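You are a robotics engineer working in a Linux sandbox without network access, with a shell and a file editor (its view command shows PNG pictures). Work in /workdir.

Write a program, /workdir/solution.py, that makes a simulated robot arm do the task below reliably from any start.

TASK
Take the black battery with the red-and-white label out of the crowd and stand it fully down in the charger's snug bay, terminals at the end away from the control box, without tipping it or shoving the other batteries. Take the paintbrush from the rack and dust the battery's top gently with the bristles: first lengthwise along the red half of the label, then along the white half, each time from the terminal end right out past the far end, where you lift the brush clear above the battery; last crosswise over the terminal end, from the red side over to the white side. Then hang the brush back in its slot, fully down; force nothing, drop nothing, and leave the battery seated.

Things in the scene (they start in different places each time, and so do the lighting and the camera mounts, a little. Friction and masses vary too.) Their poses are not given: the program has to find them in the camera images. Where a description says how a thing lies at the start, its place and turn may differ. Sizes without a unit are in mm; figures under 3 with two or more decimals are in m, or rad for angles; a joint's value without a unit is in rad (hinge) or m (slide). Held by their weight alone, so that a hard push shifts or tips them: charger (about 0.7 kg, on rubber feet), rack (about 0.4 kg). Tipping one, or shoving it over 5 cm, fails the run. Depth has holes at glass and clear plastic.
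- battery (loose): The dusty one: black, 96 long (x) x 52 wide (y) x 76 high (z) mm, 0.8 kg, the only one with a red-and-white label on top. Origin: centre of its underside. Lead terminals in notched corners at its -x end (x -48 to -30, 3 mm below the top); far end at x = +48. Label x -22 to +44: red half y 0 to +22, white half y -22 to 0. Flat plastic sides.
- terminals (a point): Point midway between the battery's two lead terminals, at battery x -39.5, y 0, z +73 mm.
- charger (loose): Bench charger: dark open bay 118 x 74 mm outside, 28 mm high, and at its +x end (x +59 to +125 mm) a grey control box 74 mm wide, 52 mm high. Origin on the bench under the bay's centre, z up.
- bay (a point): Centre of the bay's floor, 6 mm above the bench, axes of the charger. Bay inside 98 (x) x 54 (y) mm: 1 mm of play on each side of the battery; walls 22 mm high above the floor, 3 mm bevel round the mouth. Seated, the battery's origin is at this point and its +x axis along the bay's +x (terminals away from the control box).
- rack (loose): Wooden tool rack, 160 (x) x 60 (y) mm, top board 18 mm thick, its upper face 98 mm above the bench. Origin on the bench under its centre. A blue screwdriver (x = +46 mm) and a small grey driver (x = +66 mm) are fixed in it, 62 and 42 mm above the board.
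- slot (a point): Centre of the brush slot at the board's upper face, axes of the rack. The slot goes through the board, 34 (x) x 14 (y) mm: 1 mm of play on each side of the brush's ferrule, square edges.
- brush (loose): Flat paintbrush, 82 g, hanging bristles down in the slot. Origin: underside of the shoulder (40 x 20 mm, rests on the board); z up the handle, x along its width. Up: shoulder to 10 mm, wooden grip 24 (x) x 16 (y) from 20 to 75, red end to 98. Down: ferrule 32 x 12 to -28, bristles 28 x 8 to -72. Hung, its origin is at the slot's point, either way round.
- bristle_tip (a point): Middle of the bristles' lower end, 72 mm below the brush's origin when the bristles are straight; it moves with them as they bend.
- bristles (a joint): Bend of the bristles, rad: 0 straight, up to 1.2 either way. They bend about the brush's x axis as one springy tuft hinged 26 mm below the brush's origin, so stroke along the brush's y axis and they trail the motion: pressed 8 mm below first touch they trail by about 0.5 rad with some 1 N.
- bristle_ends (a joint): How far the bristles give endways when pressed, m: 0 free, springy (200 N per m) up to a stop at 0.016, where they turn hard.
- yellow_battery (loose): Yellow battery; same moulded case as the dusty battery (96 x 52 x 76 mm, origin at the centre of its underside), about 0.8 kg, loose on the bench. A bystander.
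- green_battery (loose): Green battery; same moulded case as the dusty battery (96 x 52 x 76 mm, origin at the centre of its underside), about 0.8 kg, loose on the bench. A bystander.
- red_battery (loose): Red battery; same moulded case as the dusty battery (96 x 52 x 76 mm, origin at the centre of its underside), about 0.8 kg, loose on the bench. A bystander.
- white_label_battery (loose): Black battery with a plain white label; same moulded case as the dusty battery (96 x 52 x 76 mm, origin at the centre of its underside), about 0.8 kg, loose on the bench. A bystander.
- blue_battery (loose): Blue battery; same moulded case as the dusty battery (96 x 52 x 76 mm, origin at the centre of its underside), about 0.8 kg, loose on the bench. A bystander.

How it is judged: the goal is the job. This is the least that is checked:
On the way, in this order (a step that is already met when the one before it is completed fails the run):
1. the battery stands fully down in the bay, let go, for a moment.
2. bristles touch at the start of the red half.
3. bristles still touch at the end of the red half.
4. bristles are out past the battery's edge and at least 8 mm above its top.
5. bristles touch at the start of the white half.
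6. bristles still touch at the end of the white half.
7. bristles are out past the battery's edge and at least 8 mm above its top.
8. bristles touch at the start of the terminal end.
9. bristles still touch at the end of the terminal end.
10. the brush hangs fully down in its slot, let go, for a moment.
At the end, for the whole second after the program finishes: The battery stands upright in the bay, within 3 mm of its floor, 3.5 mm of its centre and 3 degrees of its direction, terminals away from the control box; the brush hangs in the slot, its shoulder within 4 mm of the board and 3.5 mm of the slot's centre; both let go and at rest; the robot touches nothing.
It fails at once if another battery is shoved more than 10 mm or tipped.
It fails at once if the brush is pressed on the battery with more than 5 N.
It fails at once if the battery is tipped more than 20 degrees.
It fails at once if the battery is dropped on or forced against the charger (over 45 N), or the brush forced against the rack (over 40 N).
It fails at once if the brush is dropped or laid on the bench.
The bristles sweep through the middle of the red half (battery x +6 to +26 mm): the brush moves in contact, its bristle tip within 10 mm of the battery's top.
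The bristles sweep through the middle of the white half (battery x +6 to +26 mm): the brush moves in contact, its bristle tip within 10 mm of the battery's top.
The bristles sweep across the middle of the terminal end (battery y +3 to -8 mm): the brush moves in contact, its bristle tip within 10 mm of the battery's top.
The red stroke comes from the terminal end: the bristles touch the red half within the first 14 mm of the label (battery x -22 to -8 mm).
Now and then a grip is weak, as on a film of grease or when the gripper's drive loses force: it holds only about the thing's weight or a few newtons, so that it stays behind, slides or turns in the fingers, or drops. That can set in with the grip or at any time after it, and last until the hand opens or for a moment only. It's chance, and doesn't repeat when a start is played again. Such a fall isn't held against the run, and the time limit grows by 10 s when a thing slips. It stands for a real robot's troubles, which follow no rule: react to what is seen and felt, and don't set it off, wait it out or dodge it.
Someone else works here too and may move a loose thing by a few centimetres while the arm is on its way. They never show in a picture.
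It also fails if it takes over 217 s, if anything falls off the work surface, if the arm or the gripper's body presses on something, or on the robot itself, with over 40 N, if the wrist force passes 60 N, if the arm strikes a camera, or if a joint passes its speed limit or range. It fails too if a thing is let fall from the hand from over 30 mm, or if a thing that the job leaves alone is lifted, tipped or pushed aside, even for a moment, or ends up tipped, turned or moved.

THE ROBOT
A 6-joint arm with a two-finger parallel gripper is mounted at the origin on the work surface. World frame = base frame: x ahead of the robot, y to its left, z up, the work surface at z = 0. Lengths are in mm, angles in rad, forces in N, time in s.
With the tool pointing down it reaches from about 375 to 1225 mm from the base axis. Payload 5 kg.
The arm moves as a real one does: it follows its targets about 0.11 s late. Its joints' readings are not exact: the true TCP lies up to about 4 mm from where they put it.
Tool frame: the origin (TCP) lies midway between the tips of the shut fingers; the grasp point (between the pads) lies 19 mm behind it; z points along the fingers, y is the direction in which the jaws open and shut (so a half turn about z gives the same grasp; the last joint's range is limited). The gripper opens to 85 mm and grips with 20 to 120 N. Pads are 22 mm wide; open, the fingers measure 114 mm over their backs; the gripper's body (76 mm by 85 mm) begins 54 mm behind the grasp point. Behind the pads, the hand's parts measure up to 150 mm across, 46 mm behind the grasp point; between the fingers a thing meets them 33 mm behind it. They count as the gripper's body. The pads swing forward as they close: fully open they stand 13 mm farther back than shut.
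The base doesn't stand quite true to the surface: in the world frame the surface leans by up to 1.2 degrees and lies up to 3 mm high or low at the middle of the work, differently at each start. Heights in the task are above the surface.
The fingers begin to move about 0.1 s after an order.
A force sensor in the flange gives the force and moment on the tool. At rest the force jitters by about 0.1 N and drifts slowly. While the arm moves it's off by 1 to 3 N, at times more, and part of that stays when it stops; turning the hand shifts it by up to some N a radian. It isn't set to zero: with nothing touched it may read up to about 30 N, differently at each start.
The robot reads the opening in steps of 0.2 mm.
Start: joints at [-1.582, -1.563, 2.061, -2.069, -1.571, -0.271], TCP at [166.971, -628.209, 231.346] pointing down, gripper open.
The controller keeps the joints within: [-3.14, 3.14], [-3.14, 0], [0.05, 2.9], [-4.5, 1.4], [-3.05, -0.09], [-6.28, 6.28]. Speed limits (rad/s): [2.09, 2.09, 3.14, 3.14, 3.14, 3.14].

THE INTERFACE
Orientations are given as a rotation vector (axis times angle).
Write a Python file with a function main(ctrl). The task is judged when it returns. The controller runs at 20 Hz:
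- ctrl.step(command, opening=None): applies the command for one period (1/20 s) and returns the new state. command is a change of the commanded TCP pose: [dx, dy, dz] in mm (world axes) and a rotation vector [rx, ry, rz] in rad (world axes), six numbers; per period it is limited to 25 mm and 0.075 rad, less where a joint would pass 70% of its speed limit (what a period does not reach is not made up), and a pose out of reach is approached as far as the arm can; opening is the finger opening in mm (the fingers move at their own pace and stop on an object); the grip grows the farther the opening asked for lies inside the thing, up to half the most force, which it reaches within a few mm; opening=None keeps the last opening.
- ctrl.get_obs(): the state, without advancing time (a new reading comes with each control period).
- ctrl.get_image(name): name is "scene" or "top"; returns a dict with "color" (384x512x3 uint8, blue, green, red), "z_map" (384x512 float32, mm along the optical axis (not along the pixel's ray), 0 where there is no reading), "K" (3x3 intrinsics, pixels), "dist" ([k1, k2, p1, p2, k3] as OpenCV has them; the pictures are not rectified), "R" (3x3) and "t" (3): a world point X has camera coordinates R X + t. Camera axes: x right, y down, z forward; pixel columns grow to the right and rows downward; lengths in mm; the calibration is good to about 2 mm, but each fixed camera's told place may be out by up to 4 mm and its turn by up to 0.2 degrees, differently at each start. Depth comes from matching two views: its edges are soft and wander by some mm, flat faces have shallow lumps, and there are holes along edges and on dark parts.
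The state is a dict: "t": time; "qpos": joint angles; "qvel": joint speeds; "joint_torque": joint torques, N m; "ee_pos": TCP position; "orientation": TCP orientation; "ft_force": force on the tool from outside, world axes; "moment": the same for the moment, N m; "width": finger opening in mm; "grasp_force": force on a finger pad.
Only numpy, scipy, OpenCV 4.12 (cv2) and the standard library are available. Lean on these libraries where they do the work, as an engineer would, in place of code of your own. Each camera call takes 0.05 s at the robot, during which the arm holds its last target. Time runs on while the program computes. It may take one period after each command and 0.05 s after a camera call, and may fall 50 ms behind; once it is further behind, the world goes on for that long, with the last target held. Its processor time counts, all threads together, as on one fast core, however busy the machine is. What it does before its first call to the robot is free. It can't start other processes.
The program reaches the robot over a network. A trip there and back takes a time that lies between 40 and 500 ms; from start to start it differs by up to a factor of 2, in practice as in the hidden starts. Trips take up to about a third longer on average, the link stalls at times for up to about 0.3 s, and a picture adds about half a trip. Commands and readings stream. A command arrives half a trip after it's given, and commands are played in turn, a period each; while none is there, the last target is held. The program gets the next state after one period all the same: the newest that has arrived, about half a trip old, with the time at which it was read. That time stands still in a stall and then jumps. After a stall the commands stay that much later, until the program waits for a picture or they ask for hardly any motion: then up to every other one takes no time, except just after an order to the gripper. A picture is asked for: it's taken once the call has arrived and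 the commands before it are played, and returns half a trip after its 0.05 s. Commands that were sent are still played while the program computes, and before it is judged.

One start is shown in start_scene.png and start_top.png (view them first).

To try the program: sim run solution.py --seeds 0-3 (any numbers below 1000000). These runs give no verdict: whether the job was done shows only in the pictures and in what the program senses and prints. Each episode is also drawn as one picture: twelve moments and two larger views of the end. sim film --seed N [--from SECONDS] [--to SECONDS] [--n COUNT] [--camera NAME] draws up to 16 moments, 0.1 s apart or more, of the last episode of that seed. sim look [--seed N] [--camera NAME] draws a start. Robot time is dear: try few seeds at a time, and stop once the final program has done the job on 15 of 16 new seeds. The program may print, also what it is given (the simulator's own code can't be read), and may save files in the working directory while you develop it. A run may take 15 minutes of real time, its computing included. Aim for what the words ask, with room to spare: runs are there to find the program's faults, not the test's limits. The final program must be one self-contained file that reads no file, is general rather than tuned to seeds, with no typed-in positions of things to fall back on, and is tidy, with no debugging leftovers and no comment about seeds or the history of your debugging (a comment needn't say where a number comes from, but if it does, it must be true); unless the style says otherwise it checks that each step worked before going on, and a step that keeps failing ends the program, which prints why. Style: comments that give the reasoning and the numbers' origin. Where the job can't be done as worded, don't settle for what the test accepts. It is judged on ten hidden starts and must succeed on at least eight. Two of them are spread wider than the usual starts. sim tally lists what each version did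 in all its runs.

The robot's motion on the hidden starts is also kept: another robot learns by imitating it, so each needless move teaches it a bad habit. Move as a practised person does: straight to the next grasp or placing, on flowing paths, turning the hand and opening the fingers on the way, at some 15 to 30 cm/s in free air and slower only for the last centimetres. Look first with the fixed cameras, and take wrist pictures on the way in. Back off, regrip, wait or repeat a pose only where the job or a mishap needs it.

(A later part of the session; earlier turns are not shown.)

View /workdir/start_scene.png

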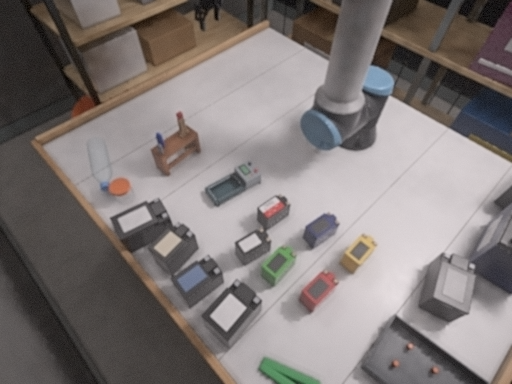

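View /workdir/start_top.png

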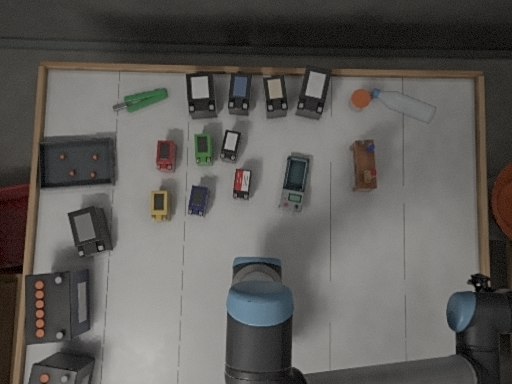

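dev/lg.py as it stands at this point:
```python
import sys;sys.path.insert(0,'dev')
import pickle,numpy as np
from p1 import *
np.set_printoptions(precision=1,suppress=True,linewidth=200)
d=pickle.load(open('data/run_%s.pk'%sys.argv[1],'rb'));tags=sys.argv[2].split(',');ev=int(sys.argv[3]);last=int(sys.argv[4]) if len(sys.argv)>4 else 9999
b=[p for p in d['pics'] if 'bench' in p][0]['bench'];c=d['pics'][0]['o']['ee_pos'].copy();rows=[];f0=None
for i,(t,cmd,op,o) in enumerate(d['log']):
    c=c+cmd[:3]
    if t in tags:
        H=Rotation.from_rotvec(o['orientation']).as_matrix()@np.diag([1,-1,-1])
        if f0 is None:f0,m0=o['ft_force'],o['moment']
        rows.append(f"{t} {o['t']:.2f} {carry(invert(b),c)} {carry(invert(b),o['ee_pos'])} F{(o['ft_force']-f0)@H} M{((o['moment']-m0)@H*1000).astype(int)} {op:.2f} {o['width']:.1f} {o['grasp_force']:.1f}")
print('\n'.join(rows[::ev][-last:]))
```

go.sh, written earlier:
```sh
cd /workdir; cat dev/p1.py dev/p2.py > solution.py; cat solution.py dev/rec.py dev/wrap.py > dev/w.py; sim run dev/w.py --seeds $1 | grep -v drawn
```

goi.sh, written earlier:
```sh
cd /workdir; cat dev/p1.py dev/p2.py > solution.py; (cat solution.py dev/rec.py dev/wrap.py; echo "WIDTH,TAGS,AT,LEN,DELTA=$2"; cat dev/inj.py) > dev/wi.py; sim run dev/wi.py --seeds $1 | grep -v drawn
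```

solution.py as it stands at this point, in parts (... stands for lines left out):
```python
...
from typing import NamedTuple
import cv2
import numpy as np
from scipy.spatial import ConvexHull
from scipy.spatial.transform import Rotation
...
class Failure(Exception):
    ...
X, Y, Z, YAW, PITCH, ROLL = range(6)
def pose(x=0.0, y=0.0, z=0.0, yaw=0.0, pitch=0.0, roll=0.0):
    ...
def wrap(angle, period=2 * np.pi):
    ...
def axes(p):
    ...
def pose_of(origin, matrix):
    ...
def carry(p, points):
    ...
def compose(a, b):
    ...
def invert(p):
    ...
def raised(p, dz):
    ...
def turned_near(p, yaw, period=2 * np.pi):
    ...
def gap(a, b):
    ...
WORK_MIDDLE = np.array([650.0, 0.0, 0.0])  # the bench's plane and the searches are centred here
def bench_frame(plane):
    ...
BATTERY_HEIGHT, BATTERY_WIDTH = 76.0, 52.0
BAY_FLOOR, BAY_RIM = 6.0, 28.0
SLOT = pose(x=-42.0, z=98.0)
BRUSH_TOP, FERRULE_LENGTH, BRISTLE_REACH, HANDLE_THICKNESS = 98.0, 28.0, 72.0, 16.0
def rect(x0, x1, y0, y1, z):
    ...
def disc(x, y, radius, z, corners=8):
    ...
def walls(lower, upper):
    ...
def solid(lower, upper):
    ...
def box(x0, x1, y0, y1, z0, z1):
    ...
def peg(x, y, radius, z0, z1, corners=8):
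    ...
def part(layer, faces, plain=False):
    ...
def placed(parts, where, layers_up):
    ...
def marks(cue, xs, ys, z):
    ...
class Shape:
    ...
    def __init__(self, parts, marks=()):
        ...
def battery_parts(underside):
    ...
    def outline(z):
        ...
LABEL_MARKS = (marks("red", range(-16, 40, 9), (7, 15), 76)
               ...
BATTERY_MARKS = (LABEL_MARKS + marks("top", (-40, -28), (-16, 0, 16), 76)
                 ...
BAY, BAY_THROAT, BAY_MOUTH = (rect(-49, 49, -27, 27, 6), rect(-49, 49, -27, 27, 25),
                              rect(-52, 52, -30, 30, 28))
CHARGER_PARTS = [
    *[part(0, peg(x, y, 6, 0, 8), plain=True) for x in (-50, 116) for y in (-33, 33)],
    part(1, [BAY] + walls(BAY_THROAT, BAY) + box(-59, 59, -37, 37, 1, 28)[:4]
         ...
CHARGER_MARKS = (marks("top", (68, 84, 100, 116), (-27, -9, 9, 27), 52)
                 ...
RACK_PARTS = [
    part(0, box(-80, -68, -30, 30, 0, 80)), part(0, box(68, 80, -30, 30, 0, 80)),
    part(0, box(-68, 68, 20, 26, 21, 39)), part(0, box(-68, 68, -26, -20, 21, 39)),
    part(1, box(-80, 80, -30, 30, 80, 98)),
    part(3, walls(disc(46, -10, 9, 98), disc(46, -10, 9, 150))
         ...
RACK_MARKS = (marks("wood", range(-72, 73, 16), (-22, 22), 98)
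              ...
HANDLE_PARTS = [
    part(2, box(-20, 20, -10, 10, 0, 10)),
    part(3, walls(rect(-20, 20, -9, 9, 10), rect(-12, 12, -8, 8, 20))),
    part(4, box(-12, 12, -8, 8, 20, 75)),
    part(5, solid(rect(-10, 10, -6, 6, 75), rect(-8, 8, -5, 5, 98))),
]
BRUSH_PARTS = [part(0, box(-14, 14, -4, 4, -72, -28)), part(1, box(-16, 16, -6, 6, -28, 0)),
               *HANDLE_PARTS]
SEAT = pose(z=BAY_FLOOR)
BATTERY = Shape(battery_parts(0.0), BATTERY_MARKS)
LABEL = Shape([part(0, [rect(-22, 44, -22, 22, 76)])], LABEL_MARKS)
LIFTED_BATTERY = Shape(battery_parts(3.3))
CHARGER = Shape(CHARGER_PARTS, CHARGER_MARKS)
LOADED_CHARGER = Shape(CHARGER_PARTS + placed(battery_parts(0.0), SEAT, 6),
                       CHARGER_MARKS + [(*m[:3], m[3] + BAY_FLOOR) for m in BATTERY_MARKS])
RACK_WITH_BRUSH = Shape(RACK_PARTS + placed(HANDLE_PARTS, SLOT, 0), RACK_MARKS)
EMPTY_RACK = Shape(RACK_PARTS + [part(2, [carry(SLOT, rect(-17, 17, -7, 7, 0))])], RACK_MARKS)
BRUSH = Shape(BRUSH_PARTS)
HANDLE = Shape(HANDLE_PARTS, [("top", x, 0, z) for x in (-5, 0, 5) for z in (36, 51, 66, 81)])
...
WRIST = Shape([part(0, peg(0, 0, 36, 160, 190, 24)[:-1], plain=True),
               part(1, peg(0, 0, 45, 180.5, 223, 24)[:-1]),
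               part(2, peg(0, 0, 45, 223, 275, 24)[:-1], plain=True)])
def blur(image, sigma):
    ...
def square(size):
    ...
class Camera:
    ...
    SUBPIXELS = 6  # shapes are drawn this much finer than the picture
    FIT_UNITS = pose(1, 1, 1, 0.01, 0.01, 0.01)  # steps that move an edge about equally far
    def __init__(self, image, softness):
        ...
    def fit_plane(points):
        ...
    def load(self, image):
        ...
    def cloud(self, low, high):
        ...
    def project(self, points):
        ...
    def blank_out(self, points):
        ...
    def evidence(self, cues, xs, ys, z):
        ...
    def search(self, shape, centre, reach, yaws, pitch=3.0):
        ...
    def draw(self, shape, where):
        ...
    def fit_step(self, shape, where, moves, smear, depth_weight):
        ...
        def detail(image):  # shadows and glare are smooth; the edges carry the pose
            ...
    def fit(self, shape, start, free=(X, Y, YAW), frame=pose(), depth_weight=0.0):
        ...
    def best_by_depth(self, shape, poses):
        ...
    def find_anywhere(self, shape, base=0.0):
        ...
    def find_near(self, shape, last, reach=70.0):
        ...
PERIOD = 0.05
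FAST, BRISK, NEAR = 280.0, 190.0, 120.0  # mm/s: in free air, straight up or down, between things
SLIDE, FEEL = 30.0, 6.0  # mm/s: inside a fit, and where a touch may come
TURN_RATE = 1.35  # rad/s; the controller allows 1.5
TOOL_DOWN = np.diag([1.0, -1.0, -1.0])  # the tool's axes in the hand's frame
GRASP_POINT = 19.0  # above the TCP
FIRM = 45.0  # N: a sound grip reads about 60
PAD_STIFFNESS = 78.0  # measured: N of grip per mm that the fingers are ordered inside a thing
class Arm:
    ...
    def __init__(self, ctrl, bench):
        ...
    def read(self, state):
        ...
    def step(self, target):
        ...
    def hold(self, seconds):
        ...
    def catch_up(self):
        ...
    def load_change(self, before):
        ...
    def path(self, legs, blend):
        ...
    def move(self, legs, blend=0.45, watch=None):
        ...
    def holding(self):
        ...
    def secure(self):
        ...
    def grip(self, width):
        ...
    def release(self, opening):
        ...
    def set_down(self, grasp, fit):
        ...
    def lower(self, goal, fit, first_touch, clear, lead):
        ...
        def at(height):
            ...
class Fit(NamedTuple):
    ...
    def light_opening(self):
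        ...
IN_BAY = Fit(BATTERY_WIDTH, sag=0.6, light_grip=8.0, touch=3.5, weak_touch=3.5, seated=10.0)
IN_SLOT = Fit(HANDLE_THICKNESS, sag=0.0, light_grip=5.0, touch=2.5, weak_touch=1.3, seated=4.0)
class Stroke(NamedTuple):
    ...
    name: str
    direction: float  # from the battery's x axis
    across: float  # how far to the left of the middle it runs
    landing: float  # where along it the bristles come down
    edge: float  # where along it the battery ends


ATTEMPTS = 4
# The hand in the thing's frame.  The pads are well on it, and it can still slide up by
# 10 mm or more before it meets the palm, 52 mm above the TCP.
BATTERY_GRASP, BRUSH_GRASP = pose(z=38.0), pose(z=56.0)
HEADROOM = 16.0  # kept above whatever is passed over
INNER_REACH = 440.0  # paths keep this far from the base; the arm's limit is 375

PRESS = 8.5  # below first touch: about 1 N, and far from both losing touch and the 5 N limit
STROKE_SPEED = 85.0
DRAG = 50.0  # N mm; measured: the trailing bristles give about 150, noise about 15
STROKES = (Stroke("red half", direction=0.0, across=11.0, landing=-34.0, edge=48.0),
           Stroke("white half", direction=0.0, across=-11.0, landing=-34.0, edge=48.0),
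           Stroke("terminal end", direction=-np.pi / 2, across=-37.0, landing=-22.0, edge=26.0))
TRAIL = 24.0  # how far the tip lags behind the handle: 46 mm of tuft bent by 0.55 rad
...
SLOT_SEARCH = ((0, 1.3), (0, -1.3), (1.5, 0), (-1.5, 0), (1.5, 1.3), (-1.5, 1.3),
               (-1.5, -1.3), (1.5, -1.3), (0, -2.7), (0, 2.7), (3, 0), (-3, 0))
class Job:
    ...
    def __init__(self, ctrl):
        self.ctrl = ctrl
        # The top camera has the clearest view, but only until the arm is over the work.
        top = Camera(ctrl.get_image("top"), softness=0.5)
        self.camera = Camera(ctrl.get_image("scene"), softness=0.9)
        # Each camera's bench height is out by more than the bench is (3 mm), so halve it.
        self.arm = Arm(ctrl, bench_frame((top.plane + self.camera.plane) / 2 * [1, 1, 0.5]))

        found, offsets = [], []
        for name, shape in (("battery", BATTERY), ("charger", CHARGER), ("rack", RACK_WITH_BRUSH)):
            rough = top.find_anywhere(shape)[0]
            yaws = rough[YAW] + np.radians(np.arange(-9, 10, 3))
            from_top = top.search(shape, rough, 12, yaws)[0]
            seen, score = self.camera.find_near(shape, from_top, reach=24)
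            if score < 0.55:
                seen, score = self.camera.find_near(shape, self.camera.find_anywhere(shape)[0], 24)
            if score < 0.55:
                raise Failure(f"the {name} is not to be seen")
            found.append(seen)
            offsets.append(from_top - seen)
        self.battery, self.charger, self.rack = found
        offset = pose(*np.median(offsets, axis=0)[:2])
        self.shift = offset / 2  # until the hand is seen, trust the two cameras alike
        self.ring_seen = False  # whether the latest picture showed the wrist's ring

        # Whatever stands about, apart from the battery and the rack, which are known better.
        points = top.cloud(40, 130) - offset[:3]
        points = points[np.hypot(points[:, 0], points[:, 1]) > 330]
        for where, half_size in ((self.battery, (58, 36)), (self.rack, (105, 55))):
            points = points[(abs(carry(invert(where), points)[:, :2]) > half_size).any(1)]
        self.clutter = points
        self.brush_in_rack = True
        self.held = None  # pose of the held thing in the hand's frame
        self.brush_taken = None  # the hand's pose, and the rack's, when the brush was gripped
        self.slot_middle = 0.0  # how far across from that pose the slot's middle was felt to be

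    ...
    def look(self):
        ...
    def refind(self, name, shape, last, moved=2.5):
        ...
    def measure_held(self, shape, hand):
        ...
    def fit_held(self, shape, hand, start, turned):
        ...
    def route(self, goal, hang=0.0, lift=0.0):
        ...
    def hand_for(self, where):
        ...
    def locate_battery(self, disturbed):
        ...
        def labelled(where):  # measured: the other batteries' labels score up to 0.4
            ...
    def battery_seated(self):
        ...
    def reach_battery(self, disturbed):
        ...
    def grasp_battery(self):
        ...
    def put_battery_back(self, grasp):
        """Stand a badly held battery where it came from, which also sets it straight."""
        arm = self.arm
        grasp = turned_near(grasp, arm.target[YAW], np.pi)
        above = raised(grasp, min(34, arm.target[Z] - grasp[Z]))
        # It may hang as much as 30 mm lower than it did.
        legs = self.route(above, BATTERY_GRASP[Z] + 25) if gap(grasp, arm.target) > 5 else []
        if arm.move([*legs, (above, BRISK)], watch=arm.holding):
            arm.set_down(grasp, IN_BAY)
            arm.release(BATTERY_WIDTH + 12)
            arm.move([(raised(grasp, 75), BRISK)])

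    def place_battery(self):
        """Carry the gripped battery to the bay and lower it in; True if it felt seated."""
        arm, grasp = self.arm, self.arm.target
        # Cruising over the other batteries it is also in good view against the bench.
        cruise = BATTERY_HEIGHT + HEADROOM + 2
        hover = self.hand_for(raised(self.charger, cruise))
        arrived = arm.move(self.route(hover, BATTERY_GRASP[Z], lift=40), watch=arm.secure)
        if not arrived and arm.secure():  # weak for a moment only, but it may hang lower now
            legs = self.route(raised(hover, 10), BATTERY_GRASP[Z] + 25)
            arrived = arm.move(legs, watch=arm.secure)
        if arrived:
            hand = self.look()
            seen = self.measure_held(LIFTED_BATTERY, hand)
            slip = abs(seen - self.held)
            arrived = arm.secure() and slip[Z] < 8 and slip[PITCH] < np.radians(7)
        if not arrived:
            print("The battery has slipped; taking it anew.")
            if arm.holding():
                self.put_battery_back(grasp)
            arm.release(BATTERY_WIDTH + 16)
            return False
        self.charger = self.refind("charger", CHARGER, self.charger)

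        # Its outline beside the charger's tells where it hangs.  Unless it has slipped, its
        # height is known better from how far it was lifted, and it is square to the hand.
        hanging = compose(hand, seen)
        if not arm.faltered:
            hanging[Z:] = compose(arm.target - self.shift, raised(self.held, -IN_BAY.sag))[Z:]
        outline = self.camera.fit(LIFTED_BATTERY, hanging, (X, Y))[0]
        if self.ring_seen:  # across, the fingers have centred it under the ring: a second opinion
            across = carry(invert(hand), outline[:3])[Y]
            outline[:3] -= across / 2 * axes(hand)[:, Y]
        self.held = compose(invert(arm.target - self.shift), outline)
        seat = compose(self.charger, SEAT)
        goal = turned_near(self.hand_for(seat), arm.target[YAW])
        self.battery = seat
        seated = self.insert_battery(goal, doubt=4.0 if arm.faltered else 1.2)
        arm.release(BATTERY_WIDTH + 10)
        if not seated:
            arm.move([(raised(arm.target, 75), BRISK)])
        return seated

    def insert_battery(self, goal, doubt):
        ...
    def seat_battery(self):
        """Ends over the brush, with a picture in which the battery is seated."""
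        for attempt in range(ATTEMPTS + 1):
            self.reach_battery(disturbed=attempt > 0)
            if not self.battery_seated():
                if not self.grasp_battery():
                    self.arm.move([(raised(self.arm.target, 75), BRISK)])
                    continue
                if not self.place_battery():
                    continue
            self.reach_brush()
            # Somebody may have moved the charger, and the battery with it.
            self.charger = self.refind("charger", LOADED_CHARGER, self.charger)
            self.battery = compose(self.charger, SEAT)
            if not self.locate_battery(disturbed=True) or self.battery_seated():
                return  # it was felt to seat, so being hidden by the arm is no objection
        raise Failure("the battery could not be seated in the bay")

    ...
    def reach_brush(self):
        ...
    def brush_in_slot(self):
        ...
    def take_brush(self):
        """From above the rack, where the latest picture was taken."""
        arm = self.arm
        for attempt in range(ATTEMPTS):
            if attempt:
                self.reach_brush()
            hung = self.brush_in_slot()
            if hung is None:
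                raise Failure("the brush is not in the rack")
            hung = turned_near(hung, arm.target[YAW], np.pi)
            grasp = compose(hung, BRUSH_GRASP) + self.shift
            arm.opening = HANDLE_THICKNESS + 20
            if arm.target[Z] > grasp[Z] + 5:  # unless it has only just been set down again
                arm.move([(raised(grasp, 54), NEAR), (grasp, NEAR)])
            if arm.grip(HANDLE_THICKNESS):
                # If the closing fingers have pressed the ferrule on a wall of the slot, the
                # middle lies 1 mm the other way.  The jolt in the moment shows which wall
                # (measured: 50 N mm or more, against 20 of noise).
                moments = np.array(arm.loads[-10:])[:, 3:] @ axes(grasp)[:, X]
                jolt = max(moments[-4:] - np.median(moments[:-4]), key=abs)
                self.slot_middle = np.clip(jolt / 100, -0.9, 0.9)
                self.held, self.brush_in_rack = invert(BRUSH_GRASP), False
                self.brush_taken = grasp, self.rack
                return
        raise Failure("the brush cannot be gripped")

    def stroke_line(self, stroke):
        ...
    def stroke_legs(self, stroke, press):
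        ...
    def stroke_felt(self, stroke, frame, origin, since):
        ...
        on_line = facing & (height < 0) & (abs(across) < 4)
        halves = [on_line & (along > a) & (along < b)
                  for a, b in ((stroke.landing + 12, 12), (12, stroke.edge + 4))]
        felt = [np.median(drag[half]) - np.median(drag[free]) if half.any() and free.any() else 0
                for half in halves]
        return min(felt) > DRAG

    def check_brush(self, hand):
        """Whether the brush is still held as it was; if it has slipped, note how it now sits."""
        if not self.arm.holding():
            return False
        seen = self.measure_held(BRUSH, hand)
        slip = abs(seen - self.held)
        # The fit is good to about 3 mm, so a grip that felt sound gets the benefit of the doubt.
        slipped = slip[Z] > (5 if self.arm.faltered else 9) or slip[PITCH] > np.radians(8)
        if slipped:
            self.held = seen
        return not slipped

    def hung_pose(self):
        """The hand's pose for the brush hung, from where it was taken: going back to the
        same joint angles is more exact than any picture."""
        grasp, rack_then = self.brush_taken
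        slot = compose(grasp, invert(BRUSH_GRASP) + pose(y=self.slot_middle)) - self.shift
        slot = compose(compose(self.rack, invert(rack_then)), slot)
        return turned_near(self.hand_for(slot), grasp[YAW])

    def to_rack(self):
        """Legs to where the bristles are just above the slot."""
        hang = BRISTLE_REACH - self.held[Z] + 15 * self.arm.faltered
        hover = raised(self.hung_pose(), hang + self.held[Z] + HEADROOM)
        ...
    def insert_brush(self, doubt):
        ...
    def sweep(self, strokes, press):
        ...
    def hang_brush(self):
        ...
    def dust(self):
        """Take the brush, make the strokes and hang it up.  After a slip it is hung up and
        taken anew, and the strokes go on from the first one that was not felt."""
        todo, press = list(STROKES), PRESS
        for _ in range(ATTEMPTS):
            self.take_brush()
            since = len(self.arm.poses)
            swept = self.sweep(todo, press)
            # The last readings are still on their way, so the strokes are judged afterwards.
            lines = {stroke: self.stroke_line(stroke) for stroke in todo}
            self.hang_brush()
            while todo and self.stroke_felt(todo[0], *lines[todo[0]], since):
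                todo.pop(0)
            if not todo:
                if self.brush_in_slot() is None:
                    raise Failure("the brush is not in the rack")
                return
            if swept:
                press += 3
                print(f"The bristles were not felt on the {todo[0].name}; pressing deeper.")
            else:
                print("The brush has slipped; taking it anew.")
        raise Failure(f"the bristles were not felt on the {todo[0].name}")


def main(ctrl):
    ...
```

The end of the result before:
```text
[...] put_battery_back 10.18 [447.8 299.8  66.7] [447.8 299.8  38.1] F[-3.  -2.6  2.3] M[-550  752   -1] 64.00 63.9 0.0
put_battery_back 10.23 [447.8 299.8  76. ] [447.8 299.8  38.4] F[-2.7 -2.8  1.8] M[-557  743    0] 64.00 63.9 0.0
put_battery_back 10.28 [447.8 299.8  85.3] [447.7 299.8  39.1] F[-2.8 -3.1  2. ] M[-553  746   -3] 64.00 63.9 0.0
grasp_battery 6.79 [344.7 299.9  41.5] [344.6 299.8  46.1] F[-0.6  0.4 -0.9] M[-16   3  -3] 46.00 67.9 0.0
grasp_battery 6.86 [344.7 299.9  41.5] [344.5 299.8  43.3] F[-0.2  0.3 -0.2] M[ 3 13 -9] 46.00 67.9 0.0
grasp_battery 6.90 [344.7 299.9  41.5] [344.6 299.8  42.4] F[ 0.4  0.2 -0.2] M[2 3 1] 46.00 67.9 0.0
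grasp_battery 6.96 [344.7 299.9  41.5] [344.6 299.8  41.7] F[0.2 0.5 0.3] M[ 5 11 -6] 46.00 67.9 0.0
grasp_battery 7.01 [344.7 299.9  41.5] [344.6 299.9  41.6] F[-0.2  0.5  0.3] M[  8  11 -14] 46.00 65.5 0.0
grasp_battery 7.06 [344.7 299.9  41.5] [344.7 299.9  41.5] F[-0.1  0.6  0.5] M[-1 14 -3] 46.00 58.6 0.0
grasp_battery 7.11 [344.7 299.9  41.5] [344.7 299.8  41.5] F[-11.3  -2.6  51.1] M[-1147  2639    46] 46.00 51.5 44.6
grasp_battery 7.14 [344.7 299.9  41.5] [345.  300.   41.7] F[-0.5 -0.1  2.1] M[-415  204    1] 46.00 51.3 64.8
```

```bash
cd /workdir; python3 - <<'E'
F='dev/p2.py';s=open(F).read()
def rep(a,b,n=1):
    global s
    assert s.count(a)==n,(a,s.count(a))
    s=s.replace(a,b);open(F,'w').write(s)
rep('''        above = raised(grasp, min(34, arm.target[Z] - grasp[Z]))
        # It may hang as much as 30 mm lower than it did.
        legs = self.route(above, BATTERY_GRASP[Z] + 25) if gap(grasp, arm.target) > 5 else []
''','''        # It may hang by its top edge, so the grip is eased before that could reach the bench.
        slide = BATTERY_HEIGHT - BATTERY_GRASP[Z]
        above = raised(grasp, min(slide + 5, arm.target[Z] - grasp[Z]))
        legs = self.route(above, BATTERY_HEIGHT) if gap(grasp, arm.target) > 12 else []
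''')
rep("self.route(raised(hover, 10), BATTERY_GRASP[Z] + 25)","self.route(raised(hover, 10), BATTERY_HEIGHT)")
a=s.index("    def check_brush(");b=s.index("    def hung_pose(")
rep(s[a:b],'''    def check_brush(self, hand):
        """Whether the brush is still held as it was; if it has slipped, note how it now sits."""
        if not self.arm.holding():
            return False
        self.held = invert(BRUSH_GRASP)
        seen = self.measure_held(BRUSH, hand)
        slip = abs(seen - self.held)
        # Measured: against clutter the fit is out by up to 8 mm.  So if the grip felt sound,
        # only a slip larger than the bristles can take up is believed, and only on one grip:
        # the same again after a fresh grip is a trick of the background.
        if self.arm.faltered:
            slipped = slip[Z] > 5 or slip[PITCH] > np.radians(8)
        else:
            slipped = (slip[Z] > 13 or slip[PITCH] > np.radians(8)) and self.believe_slip
        if slipped:
            self.held = seen
        return not slipped

''')
rep('''        self.slot_middle = 0.0 ''','''        self.believe_slip = True  # whether a slip of the brush that is only seen counts
        self.slot_middle = 0.0 ''')
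rep('''                print("The brush has slipped; taking it anew.")
''','''                self.believe_slip &= self.arm.faltered
                print("The brush has slipped; taking it anew.")
''')
rep("ATTEMPTS = 4\n","ATTEMPTS = 5\n")
rep("range(ATTEMPTS + 1)","range(ATTEMPTS)")
E
sh dev/go.sh 109; sh dev/goi.sh 104 "52,('place_battery',),2,6,0.1" > /tmp/o; cat /tmp/o; k=$(grep saved /tmp/o | awk '{print $2}'); python3 dev/lg.py $k put_battery_back 2 | head -24
```

```text
seed 109: ran (40.73 s, 1.57 s of it while the program computed)
  peaks (forces smoothed over 0.04 s; joint_speed as a share of its limit): {'wrist_N': 22.72, 'joint_speed': 0.58}
  printed:
    0.0-1.0 __init__ [484.8 270.1   3.3] [ 421.3 -162.7  175.6] [ 432.8 -298.5   -0.2]
    4.9-5.4 look [ 3.3 -5.6  1. ] 
    5.4-5.4 locate_battery True [ -29.4 -436.6    0.  -172.1    0.     0. ]
    7.1-7.6 move INTERRUPTED at [487.1 262.   67.2] w 51.7 f 23.4
    The battery has slipped; taking it anew.
    10.0-10.5 look [ 2.2 -5.4 -0.9] 
    10.5-10.6 locate_battery True [ -30.  -436.2    0.  -171.9    0.     0. ]
    15.1-15.6 look [ 1.4 -8.6 -0.4] 
    15.6-15.8 measure_held [ 3.9 -0.6 -1.8] faltered False
    15.8-19.6 lower touch 0.5 grip 8.5
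    21.1-21.6 look [ 2.5 -5.7  2.1] 
    21.7-21.8 locate_battery True [0.7 0.8 6.  0.2 0.  0. ]
    25.4-25.8 look [ 2.9 -5.1  2.7] 
    25.8-25.9 refind battery [-0.1  0.2 -0.1]
    25.9-26.0 measure_held [ 0.  -9.7  0. ] faltered False
    34.2-34.7 look [ 2.7 -7.3  2.1] 
    34.8-34.8 measure_held [0.  1.1 0. ] faltered False
    34.8-37.9 lower touch -0.1 grip 3.5
    38.8-39.2 look [ 1.5 -6.6  1. ] 
    [172. 162.]
    [170. 159.]
    [231. 207.]
    Done: the battery is seated and dusted, and the brush is back in its slot.
    saved 52635_23171
1 run
seed 104: ran (43.26 s, 1.48 s of it while the program computed)
  peaks (forces smoothed over 0.04 s; joint_speed as a share of its limit): {'wrist_N': 20.59, 'joint_speed': 0.54}
  printed:
    0.0-0.9 __init__ [445.3 301.    1.3] [566.4 -64.8 169.3] [ 497.8 -266.4   -2.6]
    5.0-5.6 look [ 2.6 -1.   0. ] 
    5.6-5.6 locate_battery True [ 186.9 -336.9    0.  -167.9    0.     0. ]
    inject [447.8 299.8  38.2]
    7.3-7.8 move INTERRUPTED at [449.7 294.2  94.4] w 52.2 f 0.1
    The battery has slipped; taking it anew.
    10.6-11.2 look [ 2.6 -1.4 -0.6] 
    11.2-11.2 locate_battery True [ 190.1 -336.6    0.  -167.8    0.     0. ]
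    15.7-16.3 look [ 1.9 -3.3 -1.9] 
    16.3-16.4 measure_held [ 1.1  0.  -0.7] faltered False
    16.5-20.6 lower touch 0.2 grip 9.0
    22.4-23.0 look [ 1.3 -0.7  0.9] 
    23.1-23.2 locate_battery True [-0.1 -0.   6.  -0.8  0.   0. ]
    26.9-27.4 look [ 2.1 -2.6 -0.5] 
    27.4-27.5 refind battery [ 0.4 -0.1  0.8]
    27.5-27.6 measure_held [0.  2.6 0. ] faltered False
    36.2-36.7 look [ 1.6 -1.3  0.9] 
    36.8-36.9 measure_held [0.  1.2 0. ] faltered False
    36.9-40.3 lower touch -0.2 grip 3.5
    41.2-41.8 look [1.4 0.1 1.8] 
    Done: the battery is seated and dusted, and the brush is back in its slot.
    saved 34087_23229
1 run
put_battery_back 7.90 [449.7 294.3  94.2] [447.7 299.6  59.7] F[0. 0. 0.] M[0 0 0] 46.00 52.2 0.0
put_battery_back 7.99 [449.4 295.2  92.1] [447.9 298.6  74.4] F[-1.5  0.4 -4.6] M[ 35 141  -4] 46.00 50.0 66.2
put_battery_back 8.11 [448.7 297.2  87.3] [449.  295.9  88.5] F[-1.9 -0.3 -4. ] M[-71 -57 -10] 46.00 50.0 66.3
put_battery_back 8.21 [448.1 299.1  82.8] [449.5 294.6  93.1] F[-1.  -0.1 -4.1] M[-98 -39  -7] 46.00 50.0 66.3
put_battery_back 8.31 [447.9 299.8  81.1] [449.2 294.9  92.3] F[-1.5 -0.1 -5. ] M[-88 -20  -4] 46.00 50.0 66.3
put_battery_back 8.41 [447.8 299.8  81. ] [448.6 296.4  88.6] F[-1.1 -0.3 -5.3] M[-46 -19  -8] 51.90 50.0 66.3
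put_battery_back 8.48 [447.8 299.8  80.9] [448.  297.8  85.1] F[-1.3 -0.5 -5.6] M[-3 -4 -7] 51.90 50.0 66.3
put_battery_back 8.60 [447.8 299.8  78.7] [447.4 299.3  81.5] F[-1.1 -0.2 -5.6] M[1 8 0] 51.90 50.0 66.3
put_battery_back 8.72 [447.8 299.8  73.5] [447.3 299.6  80.6] F[-1.1 -0.1 -4.7] M[-39   6   5] 51.90 51.5 16.9
put_battery_back 8.78 [447.8 299.8  67.5] [447.4 299.7  80.6] F[-1.2 -0.3 -3.1] M[-38 -13   4] 51.90 51.9 2.6
put_battery_back 8.88 [447.8 299.8  61.5] [447.8 299.8  79.9] F[-1.  -0.2  2.1] M[-29 -11  -6] 51.90 51.9 0.0
put_battery_back 9.00 [447.8 299.8  55.5] [448.  299.9  75.8] F[-1.6  0.2  3. ] M[-55  17   0] 51.90 51.9 0.3
put_battery_back 9.09 [447.8 299.8  49.5] [448.1 299.9  70.9] F[-0.7 -0.7  6.7] M[-179   31    7] 51.90 51.9 2.7
put_battery_back 9.20 [447.8 299.8  43.7] [448.3 299.9  64.6] F[-1.1 -0.9  9.1] M[-293   33   31] 51.90 51.9 4.0
put_battery_back 9.31 [447.8 299.8  39.4] [448.4 299.9  58.2] F[-1.5 -0.8 11. ] M[-421   41   36] 51.90 51.9 5.1
put_battery_back 9.39 [447.8 299.8  38.1] [448.5 300.   53.3] F[-1.2 -1.5 12.2] M[-541   44   47] 51.90 51.9 6.0
put_battery_back 9.51 [447.8 299.8  38. ] [448.7 300.   46.5] F[-1.1 -2.2 14.8] M[-663   32   63] 64.00 51.9 7.3
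put_battery_back 9.60 [447.8 299.8  38. ] [448.8 300.   42.2] F[-1.7 -1.9 16. ] M[-643    5   65] 64.00 51.9 8.3
put_battery_back 9.71 [447.8 299.8  39.1] [448.9 300.   39.5] F[-1.3 -2.3 17.5] M[-738   83   74] 64.00 51.9 8.9
put_battery_back 9.79 [447.8 299.8  44.9] [448.9 300.   39. ] F[-1.7 -2.3 17.4] M[-817  162   74] 64.00 51.9 9.0
put_battery_back 9.89 [447.8 299.8  58.1] [448.  299.9  38.2] F[-0.9 -0.4  1.4] M[-34  13  -1] 64.00 63.3 0.0
put_battery_back 10.02 [447.8 299.8  76. ] [447.8 299.8  38.8] F[-1.7 -0.3  0.8] M[-33 -10  -6] 64.00 63.9 0.0
put_battery_back 10.11 [447.8 299.8  93.8] [447.7 299.7  42.4] F[-1.7 -0.9  0.5] M[-35  -4  -6] 64.00 63.9 0.0
put_battery_back 10.19 [447.8 299.8 106.5] [447.6 299.7  50.2] F[-0.7  0.7 -0.5] M[-26 -18   5] 64.00 63.9 0.0
```

```bash
cd /workdir; cat dev/p1.py dev/p2.py > solution.py; md5sum solution.py; awk 'length>100{print NR": "$0}' solution.py; sim run solution.py --seeds 200-203 | grep -v drawn; sim run solution.py --seeds 204-207 | grep -v drawn
```

```text
df9bc60878901d2a388851b73ad46bf3  solution.py
seed 200: stopped at 7.01 s: the arm or the gripper's body pressed on something with over 40 N (gripper body on battery_c1) (7.01 s, 0.97 s of it while the program computed)
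  peaks (forces smoothed over 0.04 s; joint_speed as a share of its limit): {'wrist_N': 9.69, 'joint_speed': 0.31}
seed 201: ran (39.22 s, 1.82 s of it while the program computed)
  peaks (forces smoothed over 0.04 s; joint_speed as a share of its limit): {'wrist_N': 19.19, 'joint_speed': 0.43}
  printed:
    Done: the battery is seated and dusted, and the brush is back in its slot.
seed 202: ran (41.53 s, 1.52 s of it while the program computed)
  peaks (forces smoothed over 0.04 s; joint_speed as a share of its limit): {'wrist_N': 18.37, 'joint_speed': 0.46}
  printed:
    The battery has touched the bay's mouth; shifting it.
    Done: the battery is seated and dusted, and the brush is back in its slot.
seed 203: ran (38.22 s, 1.61 s of it while the program computed)
  peaks (forces smoothed over 0.04 s; joint_speed as a share of its limit): {'wrist_N': 20.29, 'joint_speed': 0.56}; upsets: ['battery was moved 23 mm at 5.5 s']
  printed:
    Done: the battery is seated and dusted, and the brush is back in its slot.
4 run
seed 204: ran (35.86 s, 1.07 s of it while the program computed)
  peaks (forces smoothed over 0.04 s; joint_speed as a share of its limit): {'wrist_N': 21.89, 'joint_speed': 0.54}
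  printed:
    Done: the battery is seated and dusted, and the brush is back in its slot.
seed 205: ran (37.74 s, 1.32 s of it while the program computed)
  peaks (forces smoothed over 0.04 s; joint_speed as a share of its limit): {'wrist_N': 18.3, 'joint_speed': 0.56}; upsets: ['battery was moved 21 mm at 4.6 s']
  printed:
    The battery has touched the bay's mouth; shifting it.
    Done: the battery is seated and dusted, and the brush is back in its slot.
seed 206: ran (42.38 s, 1.62 s of it while the program computed)
  peaks (forces smoothed over 0.04 s; joint_speed as a share of its limit): {'wrist_N': 15.82, 'joint_speed': 0.43}; upsets: ['battery was moved 22 mm at 3.9 s']
  printed:
    The brush has slipped; taking it anew.
    Done: the battery is seated and dusted, and the brush is back in its slot.
seed 207: ran (35.86 s, 1.38 s of it while the program computed)
  peaks (forces smoothed over 0.04 s; joint_speed as a share of its limit): {'wrist_N': 19.92, 'joint_speed': 0.52}; upsets: ['battery was moved 16 mm at 4.2 s']
  printed:
    Done: the battery is seated and dusted, and the brush is back in its slot.
4 run
```

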